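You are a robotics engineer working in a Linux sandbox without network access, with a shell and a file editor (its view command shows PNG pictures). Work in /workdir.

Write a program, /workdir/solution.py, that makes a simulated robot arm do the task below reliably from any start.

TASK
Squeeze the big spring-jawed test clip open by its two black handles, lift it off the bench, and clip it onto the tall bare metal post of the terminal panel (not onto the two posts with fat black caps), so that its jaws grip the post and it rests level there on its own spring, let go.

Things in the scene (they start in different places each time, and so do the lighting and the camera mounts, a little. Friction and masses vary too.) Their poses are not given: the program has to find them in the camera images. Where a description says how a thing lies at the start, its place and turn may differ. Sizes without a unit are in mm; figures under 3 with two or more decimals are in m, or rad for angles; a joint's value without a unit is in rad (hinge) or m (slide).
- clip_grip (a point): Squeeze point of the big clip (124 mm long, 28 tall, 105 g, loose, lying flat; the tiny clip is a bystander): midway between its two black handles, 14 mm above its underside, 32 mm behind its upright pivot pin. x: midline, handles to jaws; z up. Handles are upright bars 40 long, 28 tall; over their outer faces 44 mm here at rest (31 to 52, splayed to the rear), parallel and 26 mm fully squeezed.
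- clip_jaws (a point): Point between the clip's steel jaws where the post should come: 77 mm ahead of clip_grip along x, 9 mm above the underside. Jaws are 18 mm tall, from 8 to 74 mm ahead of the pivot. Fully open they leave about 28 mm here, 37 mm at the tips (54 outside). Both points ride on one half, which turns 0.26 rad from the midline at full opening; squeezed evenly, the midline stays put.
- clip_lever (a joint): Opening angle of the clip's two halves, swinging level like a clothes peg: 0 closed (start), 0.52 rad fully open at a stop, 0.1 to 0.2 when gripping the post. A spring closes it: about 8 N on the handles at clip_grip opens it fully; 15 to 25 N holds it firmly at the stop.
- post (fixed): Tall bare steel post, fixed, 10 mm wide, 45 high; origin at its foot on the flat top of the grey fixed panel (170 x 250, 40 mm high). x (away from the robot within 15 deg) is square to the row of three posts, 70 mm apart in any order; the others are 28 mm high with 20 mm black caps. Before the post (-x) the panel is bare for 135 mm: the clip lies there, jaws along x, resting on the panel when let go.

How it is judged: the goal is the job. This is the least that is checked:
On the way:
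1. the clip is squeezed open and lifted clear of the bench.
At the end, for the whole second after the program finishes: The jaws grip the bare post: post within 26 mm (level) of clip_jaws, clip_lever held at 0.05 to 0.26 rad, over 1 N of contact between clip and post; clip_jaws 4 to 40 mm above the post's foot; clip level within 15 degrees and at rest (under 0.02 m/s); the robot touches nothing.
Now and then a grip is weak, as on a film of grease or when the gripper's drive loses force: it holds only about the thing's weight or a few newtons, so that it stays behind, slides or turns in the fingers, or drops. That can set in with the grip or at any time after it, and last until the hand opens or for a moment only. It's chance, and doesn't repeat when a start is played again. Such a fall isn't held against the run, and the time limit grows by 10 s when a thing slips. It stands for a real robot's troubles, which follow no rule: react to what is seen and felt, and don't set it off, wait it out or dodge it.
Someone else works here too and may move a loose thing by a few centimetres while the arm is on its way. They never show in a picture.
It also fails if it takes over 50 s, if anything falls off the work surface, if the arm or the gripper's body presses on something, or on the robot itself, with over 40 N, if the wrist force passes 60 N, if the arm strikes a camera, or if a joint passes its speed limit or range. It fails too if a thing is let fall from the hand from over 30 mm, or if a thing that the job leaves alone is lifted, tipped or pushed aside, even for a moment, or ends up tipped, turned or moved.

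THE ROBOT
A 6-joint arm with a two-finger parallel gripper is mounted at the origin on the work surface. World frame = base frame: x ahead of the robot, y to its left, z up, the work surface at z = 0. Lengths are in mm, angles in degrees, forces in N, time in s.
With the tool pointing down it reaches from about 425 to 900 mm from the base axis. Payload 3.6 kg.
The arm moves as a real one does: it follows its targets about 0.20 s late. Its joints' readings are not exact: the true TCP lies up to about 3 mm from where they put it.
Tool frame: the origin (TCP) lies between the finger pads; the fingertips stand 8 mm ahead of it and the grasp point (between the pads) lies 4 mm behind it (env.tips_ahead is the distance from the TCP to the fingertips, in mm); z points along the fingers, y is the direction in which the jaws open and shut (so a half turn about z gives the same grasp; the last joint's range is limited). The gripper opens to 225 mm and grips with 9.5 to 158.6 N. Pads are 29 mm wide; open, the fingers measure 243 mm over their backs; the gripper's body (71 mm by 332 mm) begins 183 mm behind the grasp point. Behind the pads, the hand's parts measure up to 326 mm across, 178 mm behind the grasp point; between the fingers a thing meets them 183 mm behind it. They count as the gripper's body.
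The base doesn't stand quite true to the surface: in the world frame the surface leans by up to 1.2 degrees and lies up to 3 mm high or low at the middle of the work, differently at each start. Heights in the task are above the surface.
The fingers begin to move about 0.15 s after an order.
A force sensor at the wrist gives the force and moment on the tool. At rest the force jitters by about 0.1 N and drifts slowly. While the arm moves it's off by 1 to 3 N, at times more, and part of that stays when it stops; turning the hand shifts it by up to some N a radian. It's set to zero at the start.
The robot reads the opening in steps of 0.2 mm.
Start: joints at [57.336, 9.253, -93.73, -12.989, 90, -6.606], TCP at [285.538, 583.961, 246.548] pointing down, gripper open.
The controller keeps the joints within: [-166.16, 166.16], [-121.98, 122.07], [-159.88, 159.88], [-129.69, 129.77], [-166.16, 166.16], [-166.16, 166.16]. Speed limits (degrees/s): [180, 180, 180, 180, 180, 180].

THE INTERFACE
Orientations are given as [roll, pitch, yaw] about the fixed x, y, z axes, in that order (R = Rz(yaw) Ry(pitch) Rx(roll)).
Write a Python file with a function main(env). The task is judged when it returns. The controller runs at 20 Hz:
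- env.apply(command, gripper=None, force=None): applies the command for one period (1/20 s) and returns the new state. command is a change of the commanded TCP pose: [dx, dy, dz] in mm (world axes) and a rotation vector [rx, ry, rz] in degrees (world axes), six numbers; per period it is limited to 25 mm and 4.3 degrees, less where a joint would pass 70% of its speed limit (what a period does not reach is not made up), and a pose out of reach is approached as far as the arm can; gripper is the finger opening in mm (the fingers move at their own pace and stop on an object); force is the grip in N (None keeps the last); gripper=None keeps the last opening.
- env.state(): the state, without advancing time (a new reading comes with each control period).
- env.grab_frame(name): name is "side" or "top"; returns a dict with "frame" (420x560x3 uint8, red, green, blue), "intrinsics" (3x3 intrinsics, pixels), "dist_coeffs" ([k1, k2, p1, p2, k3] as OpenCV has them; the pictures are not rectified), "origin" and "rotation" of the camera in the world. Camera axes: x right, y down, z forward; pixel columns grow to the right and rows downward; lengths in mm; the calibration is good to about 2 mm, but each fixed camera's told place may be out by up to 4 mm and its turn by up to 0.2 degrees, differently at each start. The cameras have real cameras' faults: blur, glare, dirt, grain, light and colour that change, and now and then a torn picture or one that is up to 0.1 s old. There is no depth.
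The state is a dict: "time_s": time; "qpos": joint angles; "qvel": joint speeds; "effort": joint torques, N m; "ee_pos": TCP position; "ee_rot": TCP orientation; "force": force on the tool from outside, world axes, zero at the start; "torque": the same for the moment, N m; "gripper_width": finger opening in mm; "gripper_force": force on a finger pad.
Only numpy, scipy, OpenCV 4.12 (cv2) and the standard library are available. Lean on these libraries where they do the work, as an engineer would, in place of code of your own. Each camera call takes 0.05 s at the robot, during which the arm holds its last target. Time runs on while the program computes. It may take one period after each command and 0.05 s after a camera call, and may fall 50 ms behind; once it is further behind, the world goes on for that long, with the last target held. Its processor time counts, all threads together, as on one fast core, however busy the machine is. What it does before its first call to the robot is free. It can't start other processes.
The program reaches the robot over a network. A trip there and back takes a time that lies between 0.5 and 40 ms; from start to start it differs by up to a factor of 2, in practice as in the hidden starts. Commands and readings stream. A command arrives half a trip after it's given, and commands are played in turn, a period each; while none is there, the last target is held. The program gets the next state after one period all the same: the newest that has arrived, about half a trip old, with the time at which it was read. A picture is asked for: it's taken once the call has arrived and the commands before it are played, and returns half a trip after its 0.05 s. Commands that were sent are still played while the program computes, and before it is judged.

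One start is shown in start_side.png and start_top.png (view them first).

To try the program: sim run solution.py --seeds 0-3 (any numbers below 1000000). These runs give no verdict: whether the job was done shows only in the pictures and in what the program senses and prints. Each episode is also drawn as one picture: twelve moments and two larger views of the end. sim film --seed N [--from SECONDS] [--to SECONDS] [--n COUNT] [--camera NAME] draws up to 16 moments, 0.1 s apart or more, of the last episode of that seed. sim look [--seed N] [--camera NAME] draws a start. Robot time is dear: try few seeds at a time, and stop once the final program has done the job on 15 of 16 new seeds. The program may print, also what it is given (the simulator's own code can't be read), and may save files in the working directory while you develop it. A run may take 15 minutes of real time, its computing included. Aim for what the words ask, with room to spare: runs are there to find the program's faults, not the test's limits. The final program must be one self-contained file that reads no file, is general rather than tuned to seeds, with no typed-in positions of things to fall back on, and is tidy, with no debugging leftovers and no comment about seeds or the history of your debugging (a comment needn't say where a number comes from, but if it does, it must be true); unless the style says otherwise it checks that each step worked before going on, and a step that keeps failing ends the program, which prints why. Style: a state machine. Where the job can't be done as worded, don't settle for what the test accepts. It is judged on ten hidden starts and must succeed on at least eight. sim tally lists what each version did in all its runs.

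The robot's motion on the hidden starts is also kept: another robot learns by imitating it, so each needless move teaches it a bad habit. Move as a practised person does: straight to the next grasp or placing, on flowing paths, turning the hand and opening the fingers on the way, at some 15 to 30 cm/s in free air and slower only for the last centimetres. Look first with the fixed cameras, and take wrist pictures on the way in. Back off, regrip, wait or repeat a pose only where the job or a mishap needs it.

```bash
cd /workdir; ls -la; sim --help; nproc; python3 -c "import cv2,scipy,numpy;print(cv2.__version__,scipy.__version__,numpy.__version__)"
```

View /workdir/start_side.png

View /workdir/start_top.png

```text
total 508
drwxr-xr-x  3 agent agent   4096 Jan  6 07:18 .
drwxr-xr-x 23 root  root    4096 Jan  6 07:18 ..
drwxr-xr-x  2 agent agent   4096 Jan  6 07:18 pics
-rw-r--r--  1 agent agent 251691 Jan  1  1970 start_side.png
-rw-r--r--  1 agent agent 251409 Jan  1  1970 start_top.png
usage: sim [-h] {run,look,film,tally} ...

positional arguments:
  {run,look,film,tally}

options:
  -h, --help            show this help message and exit
4
4.12.0 1.16.1 2.3.5
```

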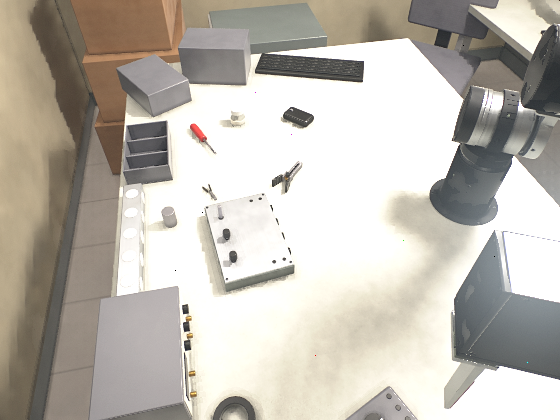

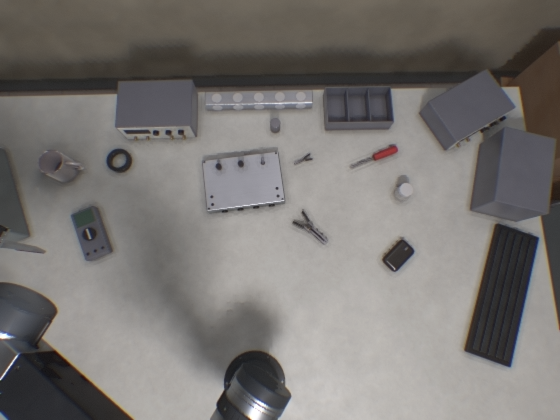

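```bash
cd /workdir; for c in run look film tally; do sim $c --help; done; ls -la pics; sim tally; python3 -c "import matplotlib; print(matplotlib.__version__)"; python3 -c "import PIL; print(PIL.__version__)"
```

```bash
cd /workdir; python3 -c "
import cv2,numpy as np
a=cv2.imread('start_top.png')[135:255,190:350];b=cv2.imread('start_side.png')[150:300,180:320]
cv2.imwrite('/tmp/a.png',cv2.resize(a,None,fx=7,fy=7,interpolation=cv2.INTER_CUBIC));cv2.imwrite('/tmp/b.png',cv2.resize(b,None,fx=7,fy=7,interpolation=cv2.INTER_CUBIC))"
```

View /tmp/a.png

View /tmp/b.png

```text
usage: sim run [-h] [--seeds SEEDS] [--film] program

positional arguments:
  program

options:
  -h, --help     show this help message and exit
  --seeds SEEDS
  --film
usage: sim look [-h] [--seed SEED] [--camera CAMERA]

options:
  -h, --help       show this help message and exit
  --seed SEED
  --camera CAMERA
usage: sim film [-h] [--seed SEED] [--from START] [--to STOP] [--n N]
                [--camera CAMERA]

options:
  -h, --help       show this help message and exit
  --seed SEED
  --from START
  --to STOP
  --n N
  --camera CAMERA
usage: sim tally [-h] [program]

positional arguments:
  program

options:
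  -h, --help  show this help message and exit
total 8
drwxr-xr-x 2 agent agent 4096 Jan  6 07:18 .
drwxr-xr-x 3 agent agent 4096 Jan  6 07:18 ..
no runs yet
12.3.0
Traceback (most recent call last):
  File "<string>", line 1, in <module>
    import matplotlib; print(matplotlib.__version__)
    ^^^^^^^^^^^^^^^^^
ModuleNotFoundError: No module named 'matplotlib'
```

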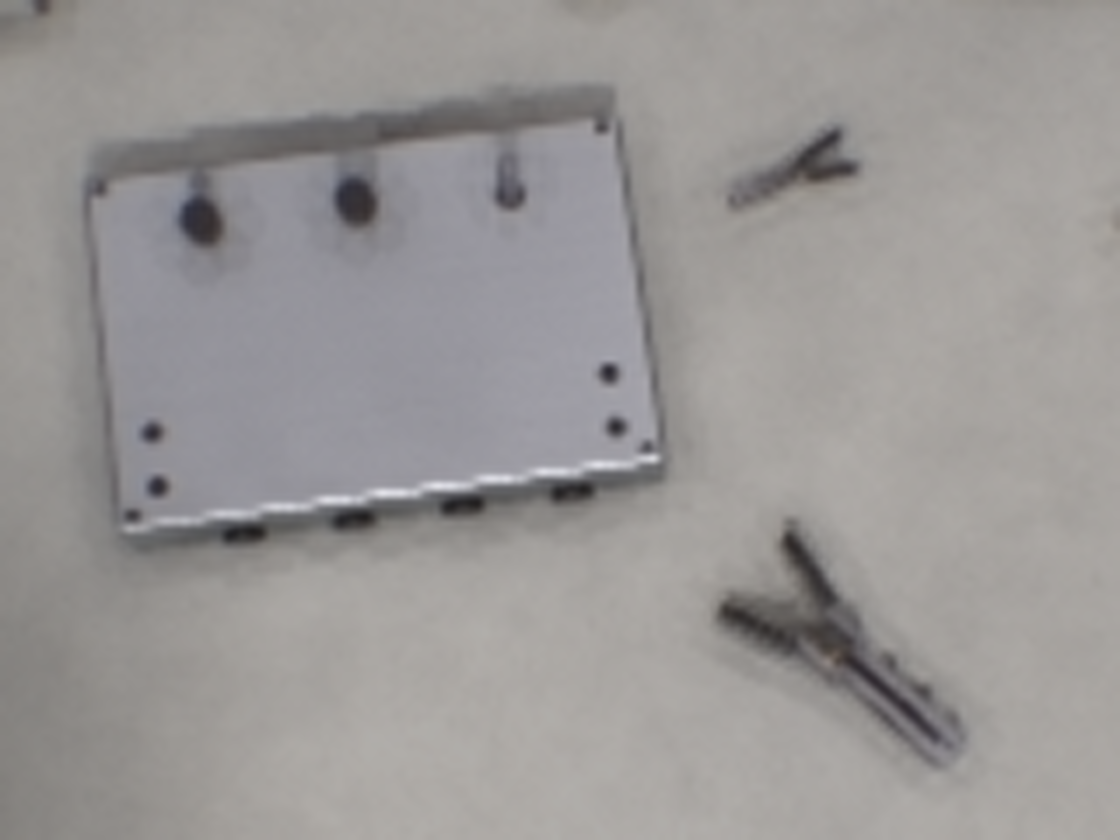

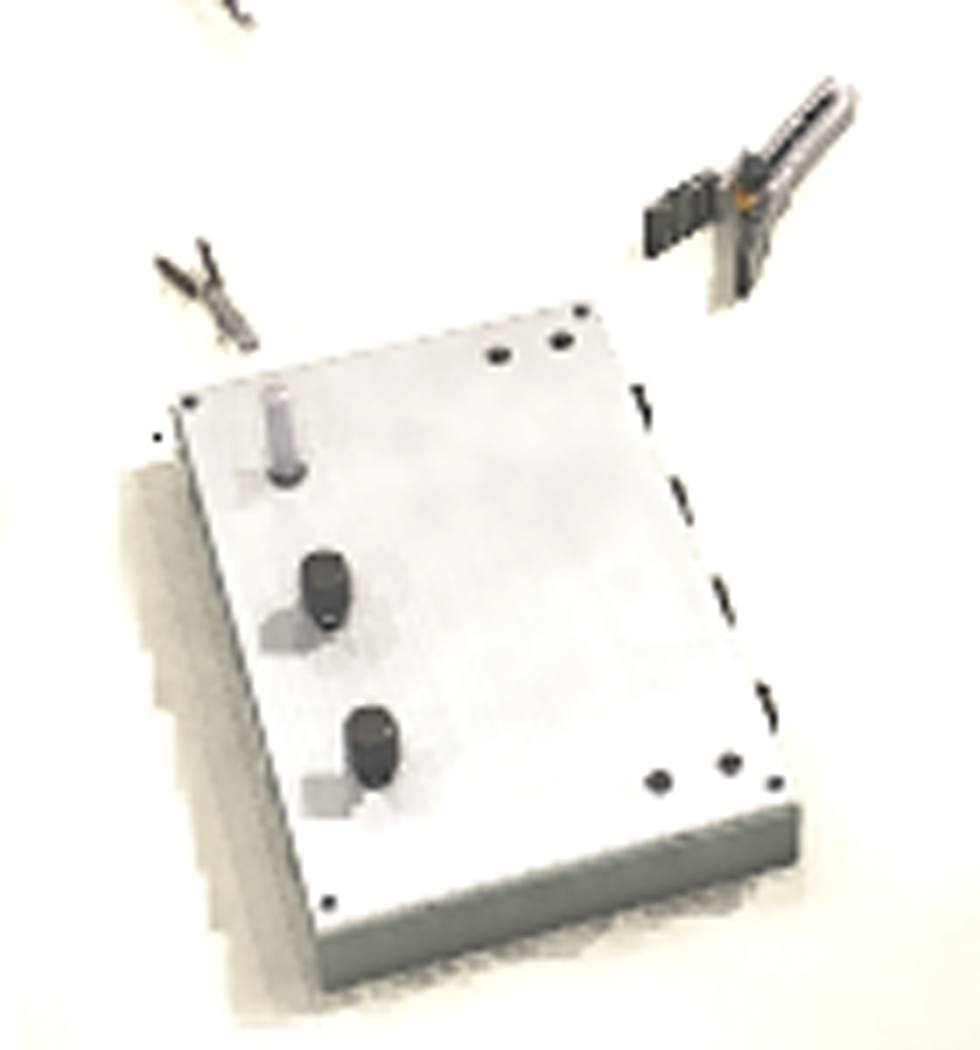

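```bash
cd /workdir; mkdir -p data; cat > cap.py <<'E'
import numpy as np, pickle, time, os
def main(env):
    out={'state':env.state(),'f':[]}
    for i in range(3):
        for n in ('top','side'):
            f=env.grab_frame(n); out['f'].append((n,dict(f)))
    print(env.state(), env.tips_ahead, [a for a in dir(env) if not a.startswith('_')])
    for n,f in out['f'][:2]: print(n,{k:v for k,v in f.items() if k!='frame'})
    pickle.dump(out,open('data/cap_%d.pkl'%(time.time()*1e6),'wb'))
E
time sim run cap.py --seeds 0-3; ls data pics; time sim look --seed 5
```

```text
seed 0: ran (1.72 s)
  peaks (forces smoothed over 0.04 s; joint_speed as a share of its limit): {'wrist_N': 0.3, 'joint_speed': 0.0}
  printed:
    {'time_s': 0.4167, 'qpos': array([ 57.33604472,   9.27289986, -93.75280687, -12.97336668,
            90.000549  ,  -6.60611831]), 'qvel': array([ 0.07944949,  0.06338888, -0.12264081, -0.00892237,  0.03204434,
           -0.0230135 ]), 'effort': array([-2.25380474e-01, -5.17126967e+01,  4.80123531e+01, -1.10027405e+01,
           -4.47697862e-02,  3.97689256e-02]), 'ee_pos': array([285.37502354, 583.71395935, 246.03346368]), 'ee_rot': array([-1.79993433e+02,  5.19293786e-02,  6.39421658e+01]), 'force': array([-0.1696983 ,  0.0073208 ,  0.22491908]), 'torque': array([ 0.00120059, -0.00388139,  0.00024524]), 'gripper_force': 0.0, 'gripper_width': 224.84799999999998} 8.0 ['Unreachable', 'apply', 'grab_frame', 'state', 'tips_ahead']
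    top {'intrinsics': array([[379.93375,   0.     , 279.43   ],
           [  0.     , 379.435  , 208.17   ],
           [  0.     ,   0.     ,   1.     ]]), 'dist_coeffs': array([-0.05131,  0.06301, -0.00028,  0.00131, -0.0217 ]), 'origin': array([ 289.16034764, -104.50627944, 1178.56630583]), 'rotation': array([-168.98241892,    0.52786486,  -90.33636708])}
    side {'intrinsics': array([[428.39125,   0.     , 276.79625],
           [  0.     , 428.39125, 189.97875],
           [  0.     ,   0.     ,   1.     ]]), 'dist_coeffs': array([0., 0., 0., 0., 0.]), 'origin': array([659.41770209, 697.24279858, 865.9601278 ]), 'rotation': array([-135.09113063,   -0.96942561,  170.27312393])}
seed 1: ran (1.83 s)
  peaks (forces smoothed over 0.04 s; joint_speed as a share of its limit): {'wrist_N': 0.27, 'joint_speed': 0.0}
  printed:
    {'time_s': 0.5167, 'qpos': array([ 57.33668625,   9.27287742, -93.75327452, -12.97346208,
            90.00072482,  -6.60615585]), 'qvel': array([-0.01696064,  0.07469331,  0.09796041, -0.00021476, -0.08507038,
           -0.03402444]), 'effort': array([-8.65954015e-01, -5.07666565e+01,  4.08473423e+01, -1.10381393e+01,
           -9.21547572e-02,  2.88878654e-02]), 'ee_pos': array([285.36583941, 583.71518264, 246.02941381]), 'ee_rot': array([-1.79993218e+02,  5.22566356e-02,  6.39428449e+01]), 'force': array([-0.18328871,  0.12967298,  0.19247803]), 'torque': array([0.01019989, 0.00428761, 0.00273628]), 'gripper_force': 0.0, 'gripper_width': 224.84799999999998} 8.0 ['Unreachable', 'apply', 'grab_frame', 'state', 'tips_ahead']
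    top {'intrinsics': array([[379.93375,   0.     , 279.43   ],
           [  0.     , 379.435  , 208.17   ],
           [  0.     ,   0.     ,   1.     ]]), 'dist_coeffs': array([-0.05131,  0.06301, -0.00028,  0.00131, -0.0217 ]), 'origin': array([ 292.73132983,  -80.5701791 , 1202.76323808]), 'rotation': array([-169.50755368,    0.28115946,  -92.42664051])}
    side {'intrinsics': array([[428.39125,   0.     , 276.79625],
           [  0.     , 428.39125, 189.97875],
           [  0.     ,   0.     ,   1.     ]]), 'dist_coeffs': array([0., 0., 0., 0., 0.]), 'origin': array([672.6510192 , 722.66218295, 866.1081635 ]), 'rotation': array([-1.34616627e+02,  9.05862742e-03,  1.68335987e+02])}
seed 2: ran (1.82 s)
  peaks (forces smoothed over 0.04 s; joint_speed as a share of its limit): {'wrist_N': 0.29, 'joint_speed': 0.0}
  printed:
    {'time_s': 0.5, 'qpos': array([ 57.33596037,   9.27294655, -93.75359785, -12.97353971,
            90.0003888 ,  -6.60639539]), 'qvel': array([-0.01656913, -0.17673158, -0.06373142, -0.0656389 ,  0.15471924,
           -0.08985746]), 'effort': array([-1.42628710e-01, -5.19415042e+01,  4.05720127e+01, -1.09858636e+01,
           -3.14258319e-02,  9.98114948e-03]), 'ee_pos': array([285.37397134, 583.70859005, 246.02570921]), 'ee_rot': array([-1.79993516e+02,  5.26080093e-02,  6.39423586e+01]), 'force': array([-0.09010729, -0.01701807,  0.18802243]), 'torque': array([0.00038191, 0.00054801, 0.00293413]), 'gripper_force': 0.0, 'gripper_width': 224.84799999999998} 8.0 ['Unreachable', 'apply', 'grab_frame', 'state', 'tips_ahead']
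    top {'intrinsics': array([[379.93375,   0.     , 279.43   ],
           [  0.     , 379.435  , 208.17   ],
           [  0.     ,   0.     ,   1.     ]]), 'dist_coeffs': array([-0.05131,  0.06301, -0.00028,  0.00131, -0.0217 ]), 'origin': array([ 278.11276785,  -81.15288039, 1202.69633514]), 'rotation': array([-168.66366402,   -0.8434553 ,  -89.30197916])}
    side {'intrinsics': array([[428.39125,   0.     , 276.79625],
           [  0.     , 428.39125, 189.97875],
           [  0.     ,   0.     ,   1.     ]]), 'dist_coeffs': array([0., 0., 0., 0., 0.]), 'origin': array([651.62436562, 711.10487947, 902.75164582]), 'rotation': array([-135.90961493,   -0.18910213,  170.96483451])}
seed 3: ran (1.77 s)
  peaks (forces smoothed over 0.04 s; joint_speed as a share of its limit): {'wrist_N': 0.29, 'joint_speed': 0.0}
  printed:
    {'time_s': 0.4667, 'qpos': array([ 57.33538843,   9.27289259, -93.75257668, -12.9737736 ,
            89.99958334,  -6.60610311]), 'qvel': array([ 0.06710151,  0.10628689,  0.10492356,  0.02729223,  0.0678017 ,
           -0.07513964]), 'effort': array([ 8.06177309e-01, -6.49871139e+01,  4.81846400e+01, -1.09451117e+01,
            3.25695864e-02,  7.82333715e-04]), 'ee_pos': array([285.38954948, 583.71105928, 246.03756903]), 'ee_rot': array([-1.79994467e+02,  5.14003695e-02,  6.39414942e+01]), 'force': array([0.09137033, 0.08663725, 0.29713867]), 'torque': array([0.0102461 , 0.00066496, 0.00174297]), 'gripper_force': 0.0, 'gripper_width': 224.84799999999998} 8.0 ['Unreachable', 'apply', 'grab_frame', 'state', 'tips_ahead']
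    top {'intrinsics': array([[379.93375,   0.     , 279.43   ],
           [  0.     , 379.435  , 208.17   ],
           [  0.     ,   0.     ,   1.     ]]), 'dist_coeffs': array([-0.05131,  0.06301, -0.00028,  0.00131, -0.0217 ]), 'origin': array([ 272.84581298,  -87.48618178, 1196.37435528]), 'rotation': array([-169.34250802,    0.73278504,  -88.66827936])}
    side {'intrinsics': array([[428.39125,   0.     , 276.79625],
           [  0.     , 428.39125, 189.97875],
           [  0.     ,   0.     ,   1.     ]]), 'dist_coeffs': array([0., 0., 0., 0., 0.]), 'origin': array([621.700832  , 723.83996545, 859.23608694]), 'rotation': array([-133.50388025,    0.69672379,  170.42858997])}
4 run
data:
cap_1799219930030223.pkl
cap_1799219930067926.pkl
cap_1799219930178713.pkl
cap_1799219930289668.pkl

pics:
picture: /workdir/pics/look_1.png

real	0m4.088s
user	0m0.025s
sys	0m0.000s

real	0m1.290s
user	0m0.023s
sys	0m0.004s
```

```bash
cd /workdir; cat > cap.py <<'E'
import numpy as np, pickle, time, os
def main(env):
    out={'state':env.state(),'f':[]}
    for i in range(3):
        for n in ('top','side'):
            f=env.grab_frame(n); out['f'].append((n,dict(f)))
    name='data/cap_%d.pkl'%(time.time()*1e6)
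    print(name)
    pickle.dump(out,open(name,'wb'))
E
sim run cap.py --seeds 4-15 | grep -E "seed|data"; ls pics
python3 -c "
import cv2,numpy as np,pickle,glob
fs=sorted(glob.glob('data/cap*'))
for k,n in enumerate(('top','side')):
  ims=[pickle.load(open(f,'rb'))['f'][k][1]['frame'][:,:,::-1] for f in fs]
  cv2.imwrite('/tmp/%s.png'%n,np.vstack([np.hstack(ims[i*4:i*4+4]) for i in range(4)]))
"
```

View /tmp/top.png

View /tmp/side.png

View /workdir/pics/look_1.png

```text
seed 4: ran (1.72 s)
    data/cap_1799219945586158.pkl
seed 5: ran (1.73 s)
    data/cap_1799219945041898.pkl
seed 6: ran (1.77 s)
    data/cap_1799219945574962.pkl
seed 7: ran (1.75 s)
    data/cap_1799219945621725.pkl
seed 8: ran (1.81 s)
    data/cap_1799219948804525.pkl
seed 9: ran (1.74 s)
    data/cap_1799219949358515.pkl
seed 10: ran (1.76 s)
    data/cap_1799219949371885.pkl
seed 11: ran (1.82 s)
    data/cap_1799219949423706.pkl
seed 12: ran (1.72 s)
    data/cap_1799219952148743.pkl
seed 13: ran (1.76 s)
    data/cap_1799219952877849.pkl
seed 14: ran (1.8 s)
    data/cap_1799219952926790.pkl
seed 15: ran (1.74 s)
    data/cap_1799219952956086.pkl
look_1.png
```

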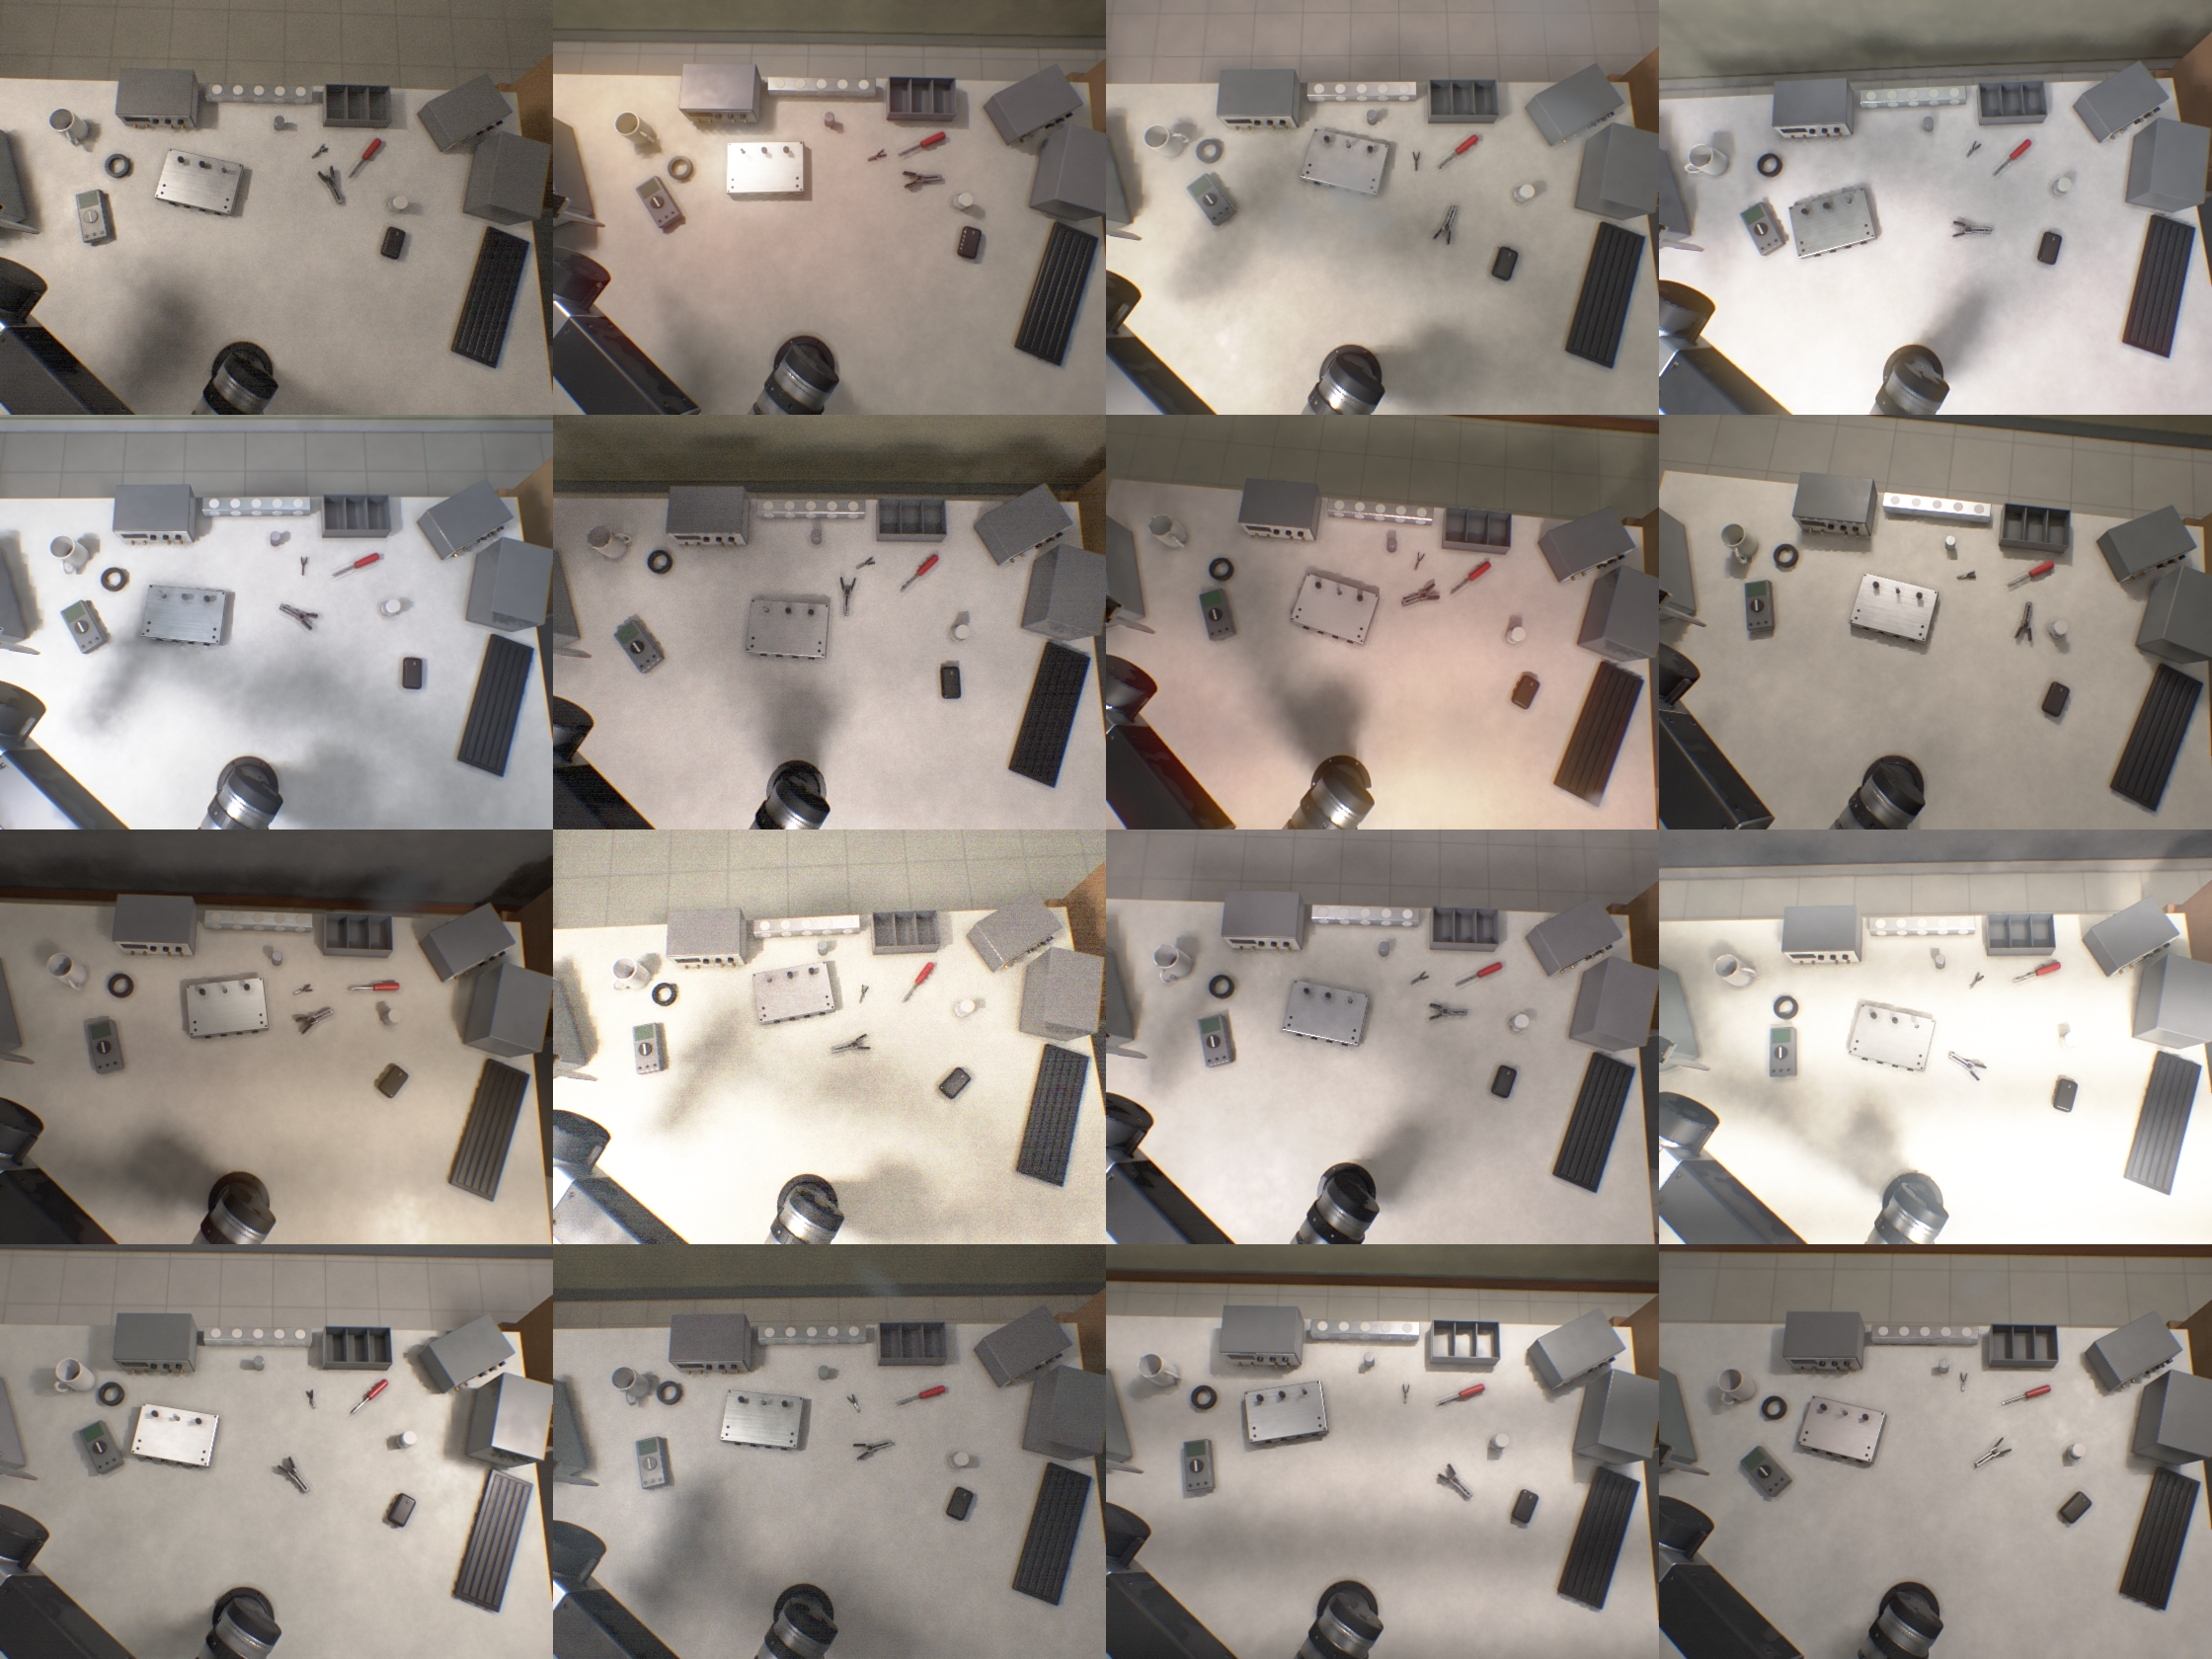

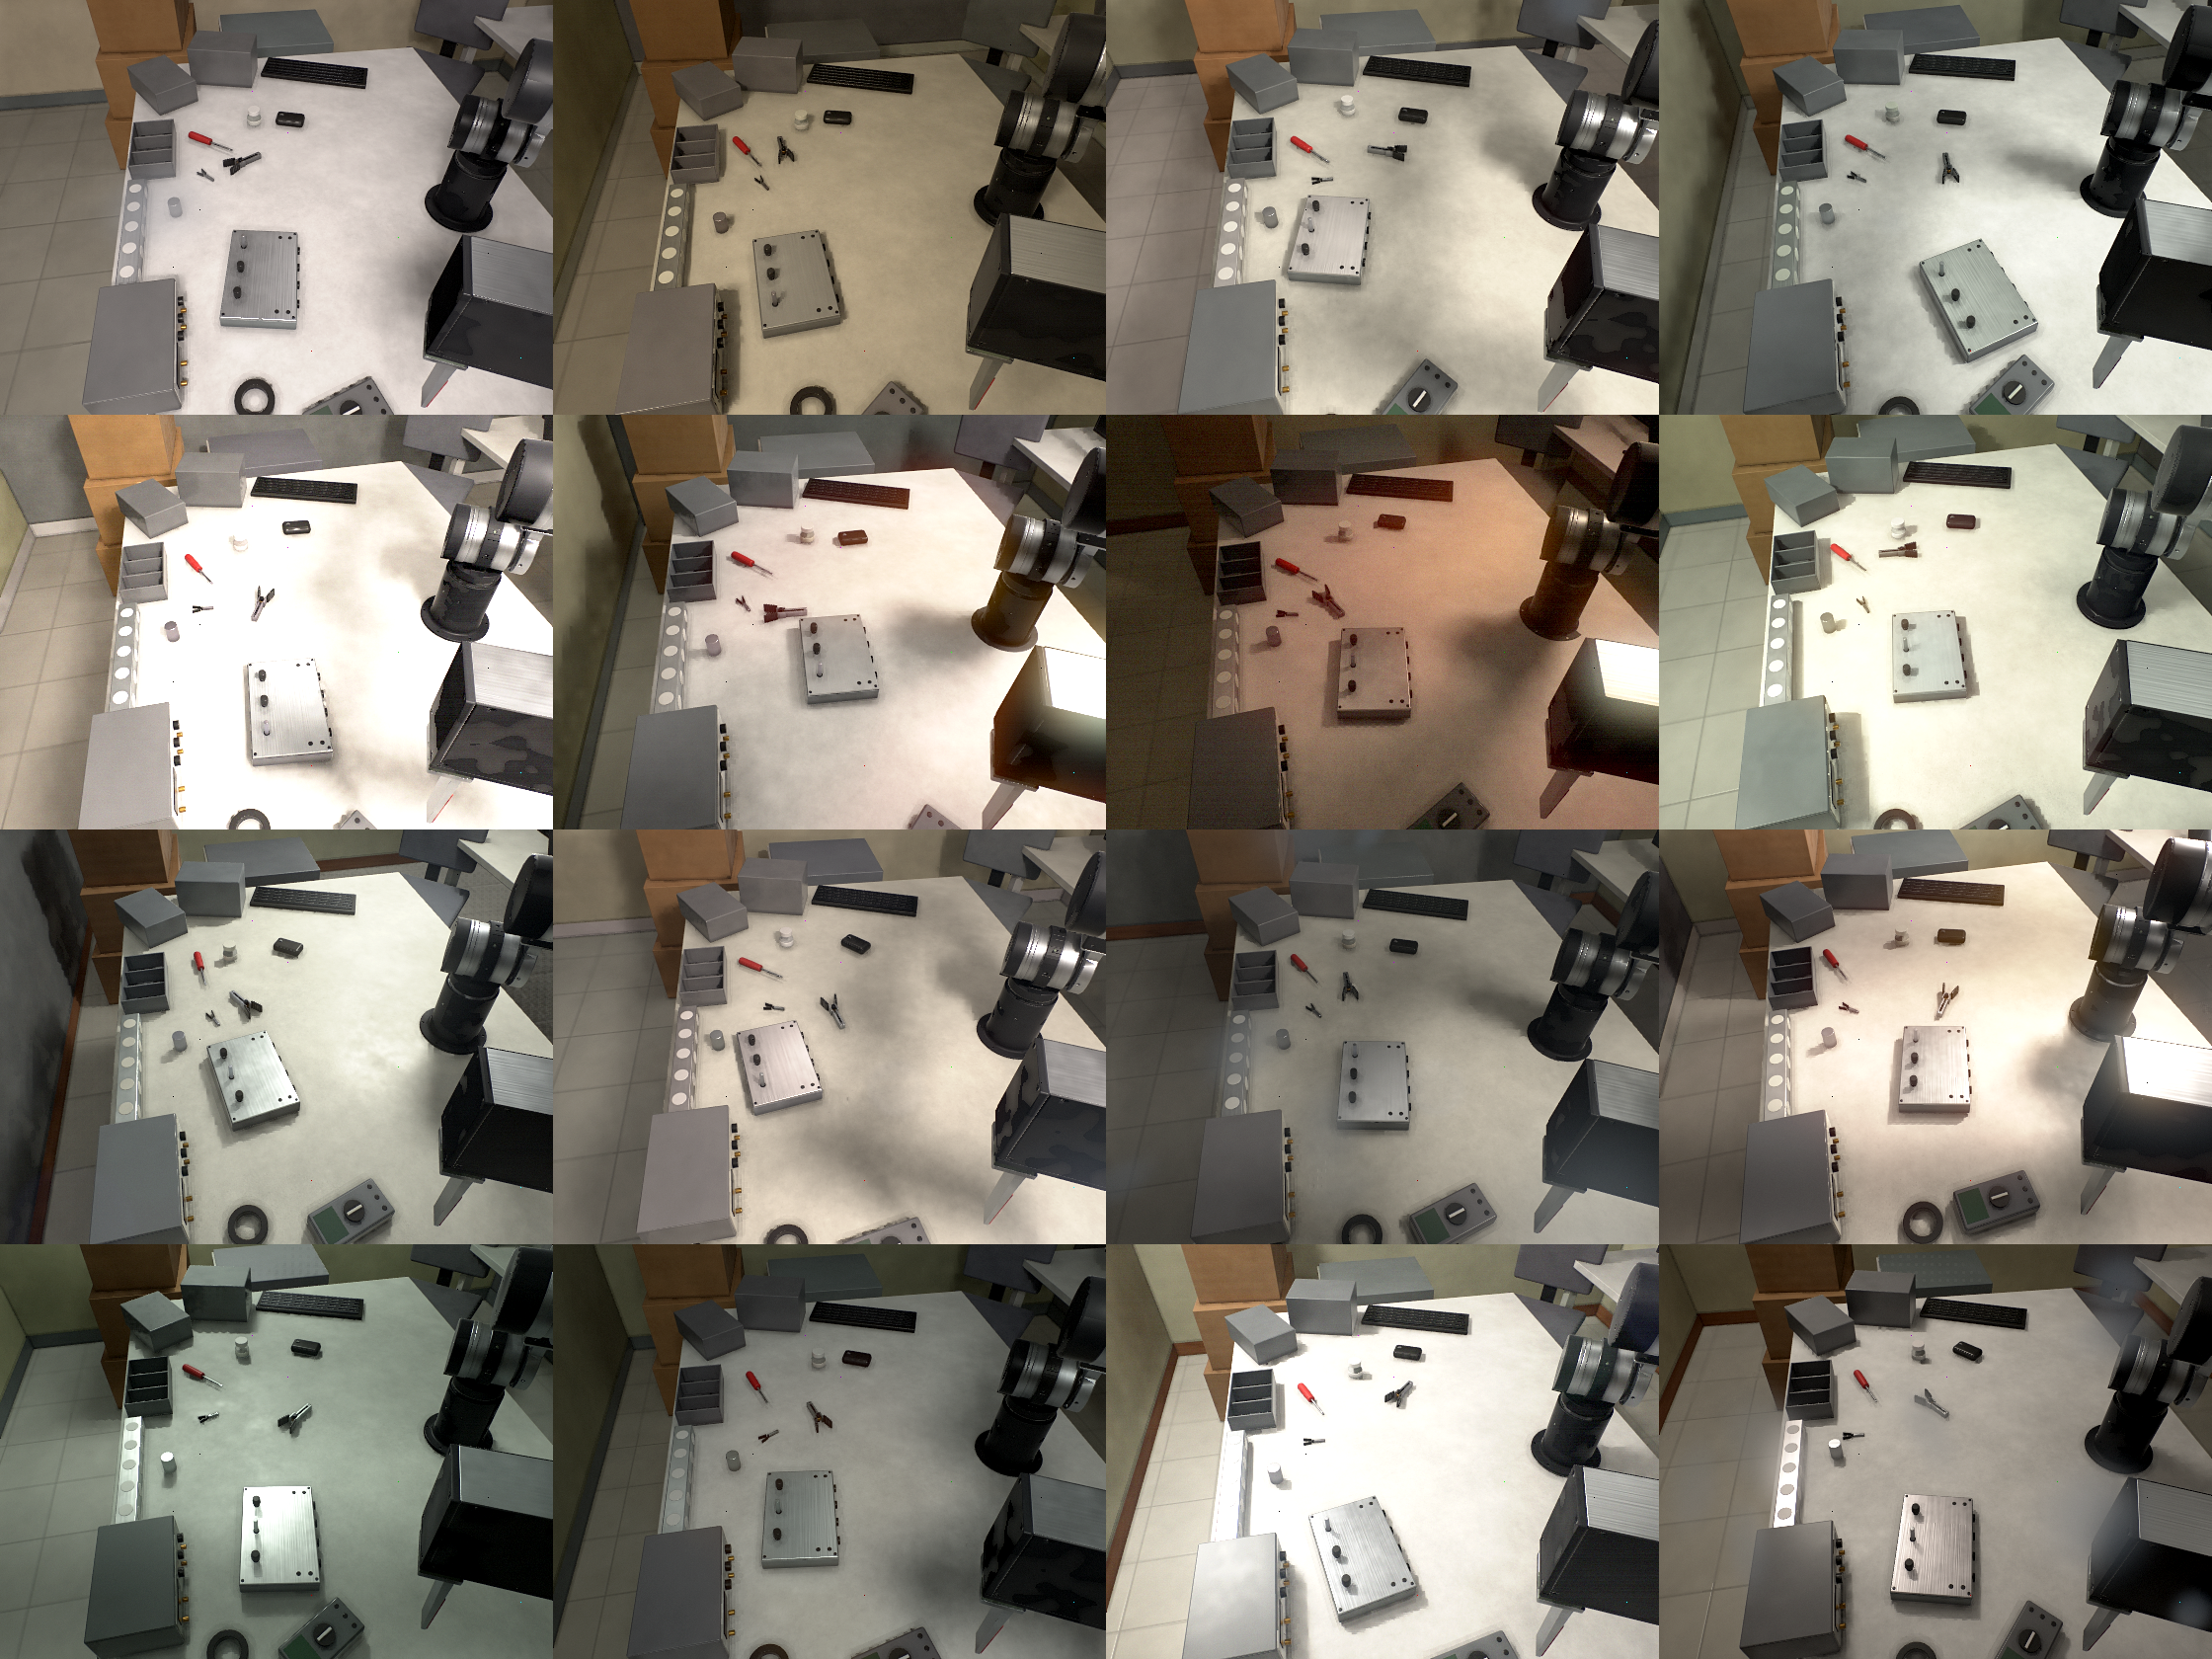

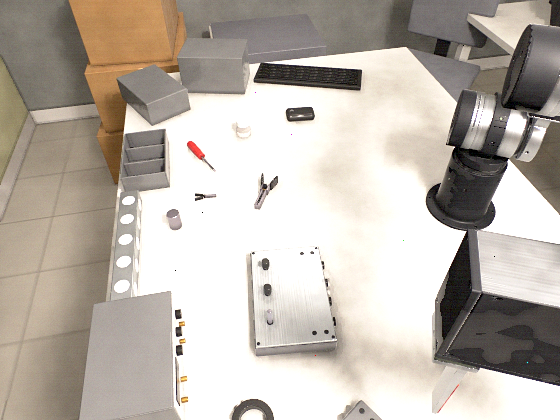

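```bash
cd /workdir; cat > dev.py <<'E'
import cv2,numpy as np,pickle,glob
from scipy.spatial.transform import Rotation as Rot
def load():
    return [pickle.load(open(f,'rb')) for f in sorted(glob.glob('data/cap*'))]
def proj(f,P):
    R=Rot.from_euler('xyz',f['rotation'],degrees=True).as_matrix()
    c=(np.asarray(P,float)-f['origin'])@R
    x=c[...,0]/c[...,2];y=c[...,1]/c[...,2];k1,k2,p1,p2,k3=f['dist_coeffs'];r=x*x+y*y
    g=1+r*(k1+r*(k2+r*k3));K=f['intrinsics']
    return np.stack([K[0,0]*(x*g+2*p1*x*y+p2*(r+2*x*x))+K[0,2],K[1,1]*(y*g+p1*(r+2*y*y)+2*p2*x*y)+K[1,2]],-1)
def bev(f,im,x0,x1,y0,y1,z,s):
    X,Y=np.meshgrid(np.arange(x1,x0,-s),np.arange(y1,y0,-s),indexing='ij')
    uv=proj(f,np.stack([X,Y,X*0+z],-1)).astype(np.float32)
    return cv2.remap(im,uv,None,cv2.INTER_CUBIC)
def avg(d,n):
    fs=[f for k,f in d['f'] if k==n]
    return fs[0],np.median([f['frame'] for f in fs],0).astype(np.uint8)[:,:,::-1].copy()
E
python3 -c "
from dev import *
D=load()
rows=[]
for i in (2,7,12):
  rows.append(np.hstack([bev(*avg(D[i],n),400,800,-400,350,40,0.75) for n in ('top','side')]))
cv2.imwrite('/tmp/a.png',np.vstack(rows))
"
```

View /tmp/a.png

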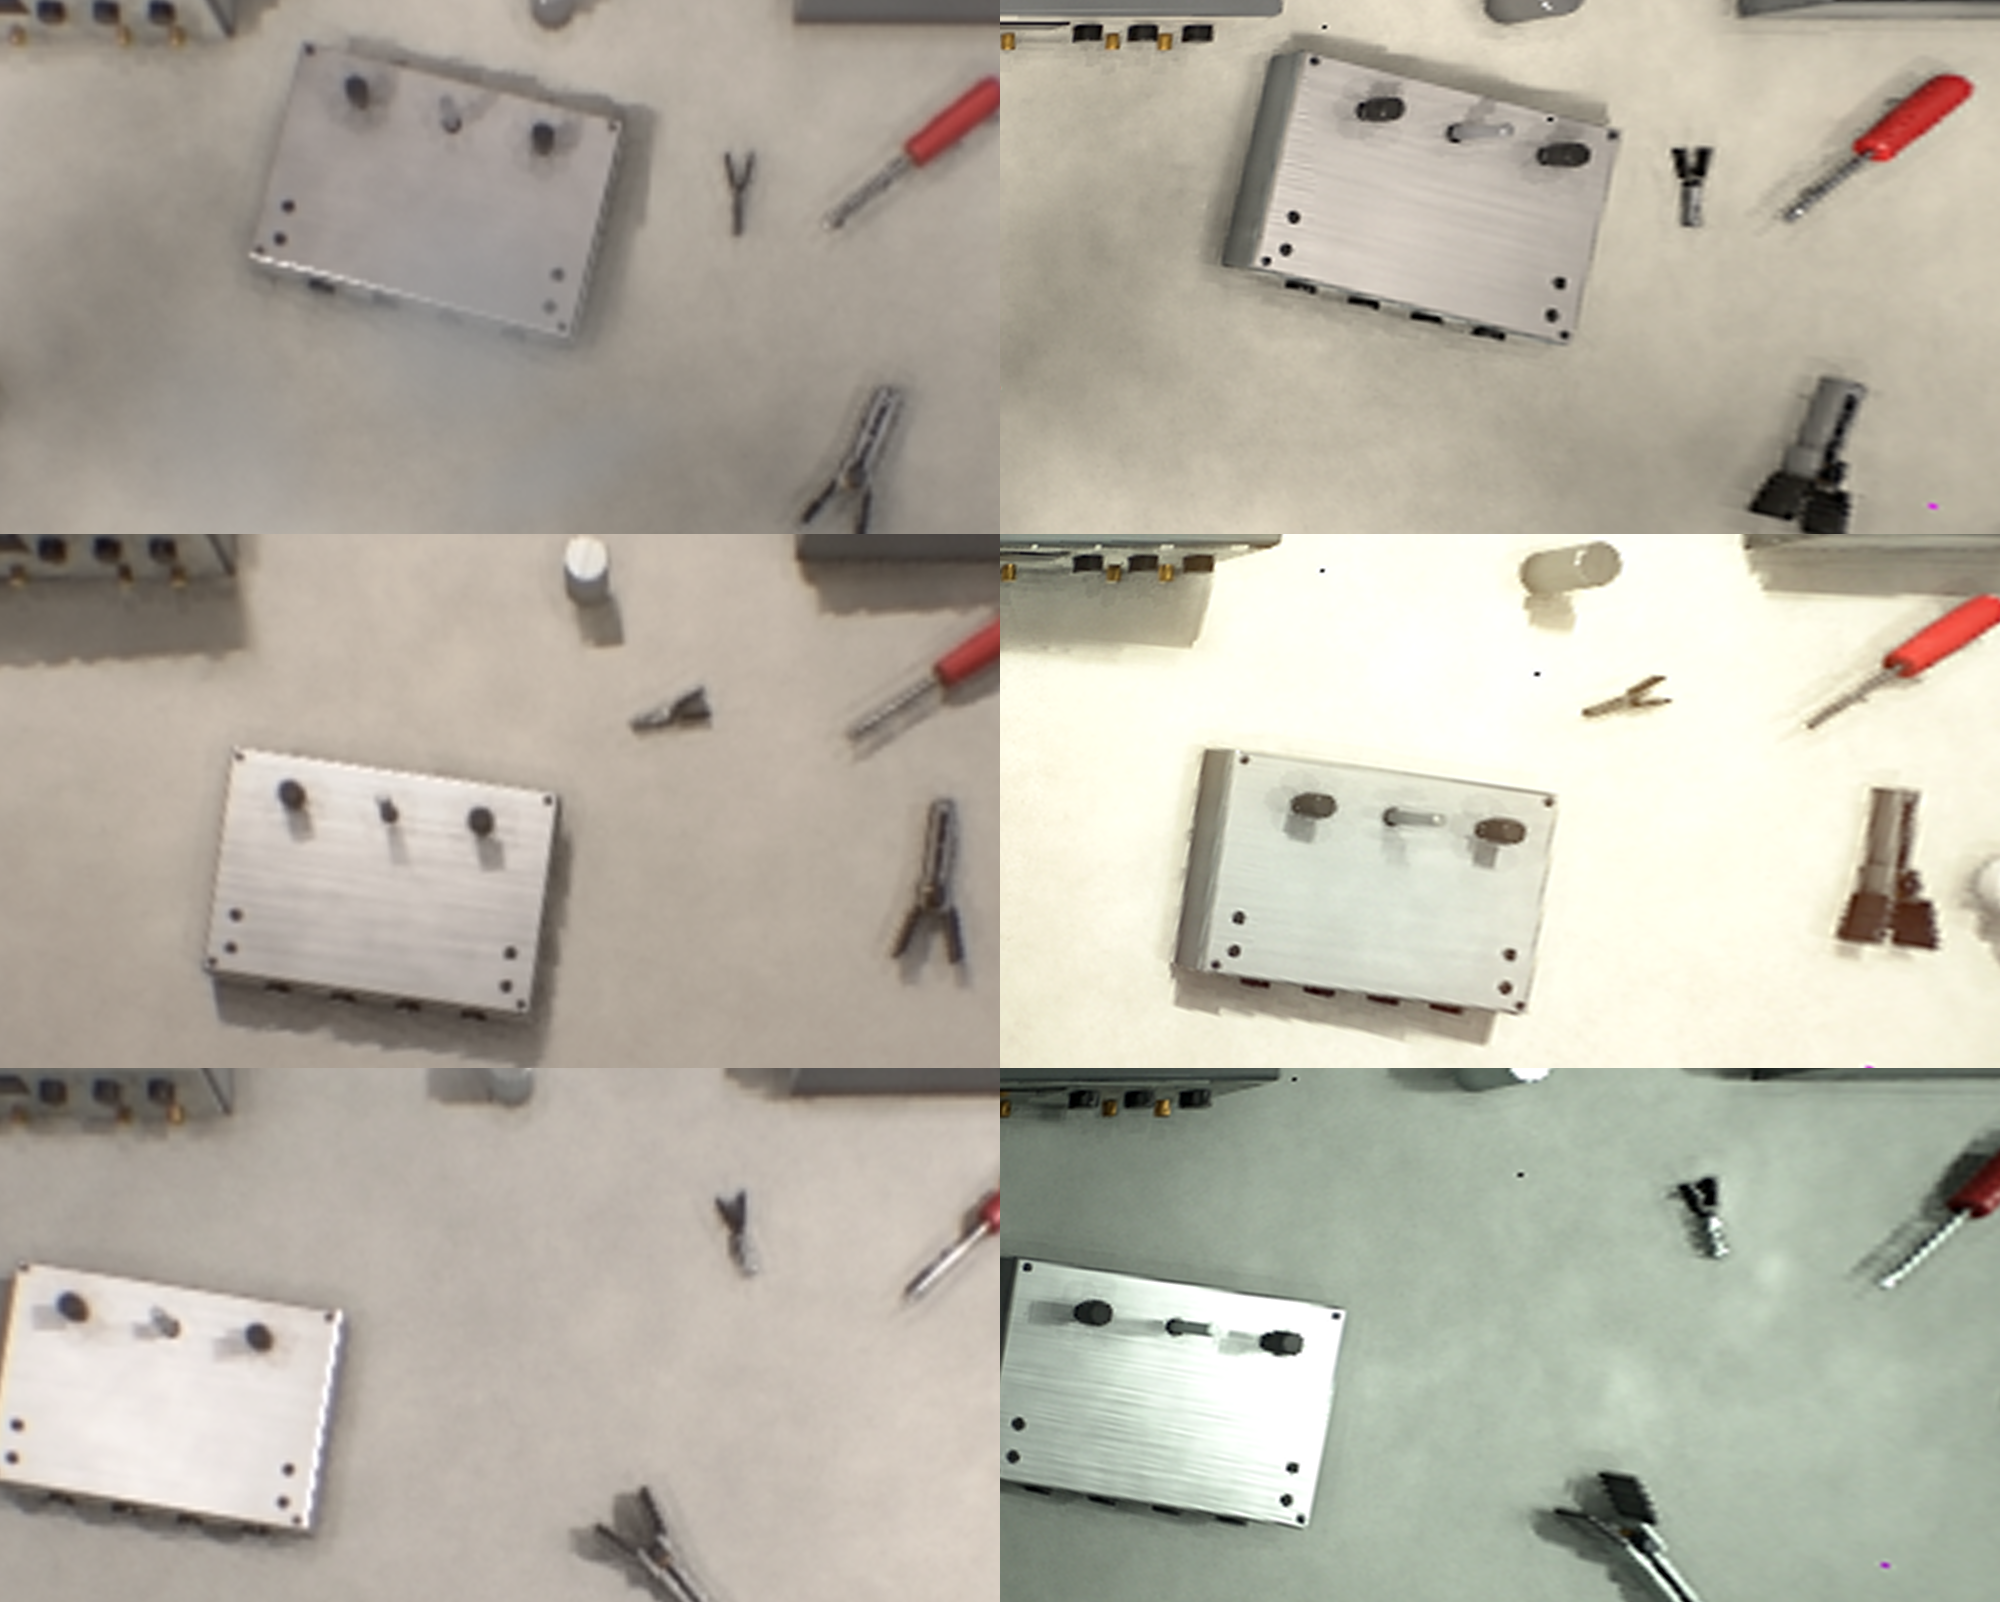

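```bash
cd /workdir; python3 -c "
from dev import *
D=load()
# crude clip crops
T=[(330,185),(922-553,180),(1446-1106,225),(1972-1659,228),(300,615-415),(848-553,595-415),(1420-1106,593-415),(2025-1659,622-415),(313,1020-830),(851-553,1044-830),(1447-1106,1012-830),(1968-1659,1066-830),(292,1475-1244),(873-553,1449-1244),(1453-1106,1481-1244),(1993-1659,1453-1244)]
S=[(240,163),(786-553,150),(1388-1106,152),(1949-1659,168),(262,603-415),(783-553,612-415),(1328-1106,600-415),(1899-1659,551-415),(246,1006-830),(832-553,1010-830),(1350-1106,986-830),(1947-1659,1000-830),(295,1419-1244),(819-553,1416-1244),(1399-1106,1394-1244),(1930-1659,1403-1244)]
t=[]
for d,a,b in zip(D,T,S):
  for n,c in (('top',a),('side',b)):
    im=avg(d,n)[1]; p=cv2.getRectSubPix(im,(56,56),(c[0]*1.0127,c[1]*1.0127)).astype(float)
    p=np.clip(p/np.median(p)*210,0,255).astype(np.uint8)
    t.append(cv2.resize(p,None,fx=5,fy=5,interpolation=cv2.INTER_CUBIC))
cv2.imwrite('/tmp/a.png',np.vstack([np.hstack(t[i*8:i*8+8]) for i in range(4)]))
"
```

View /tmp/a.png

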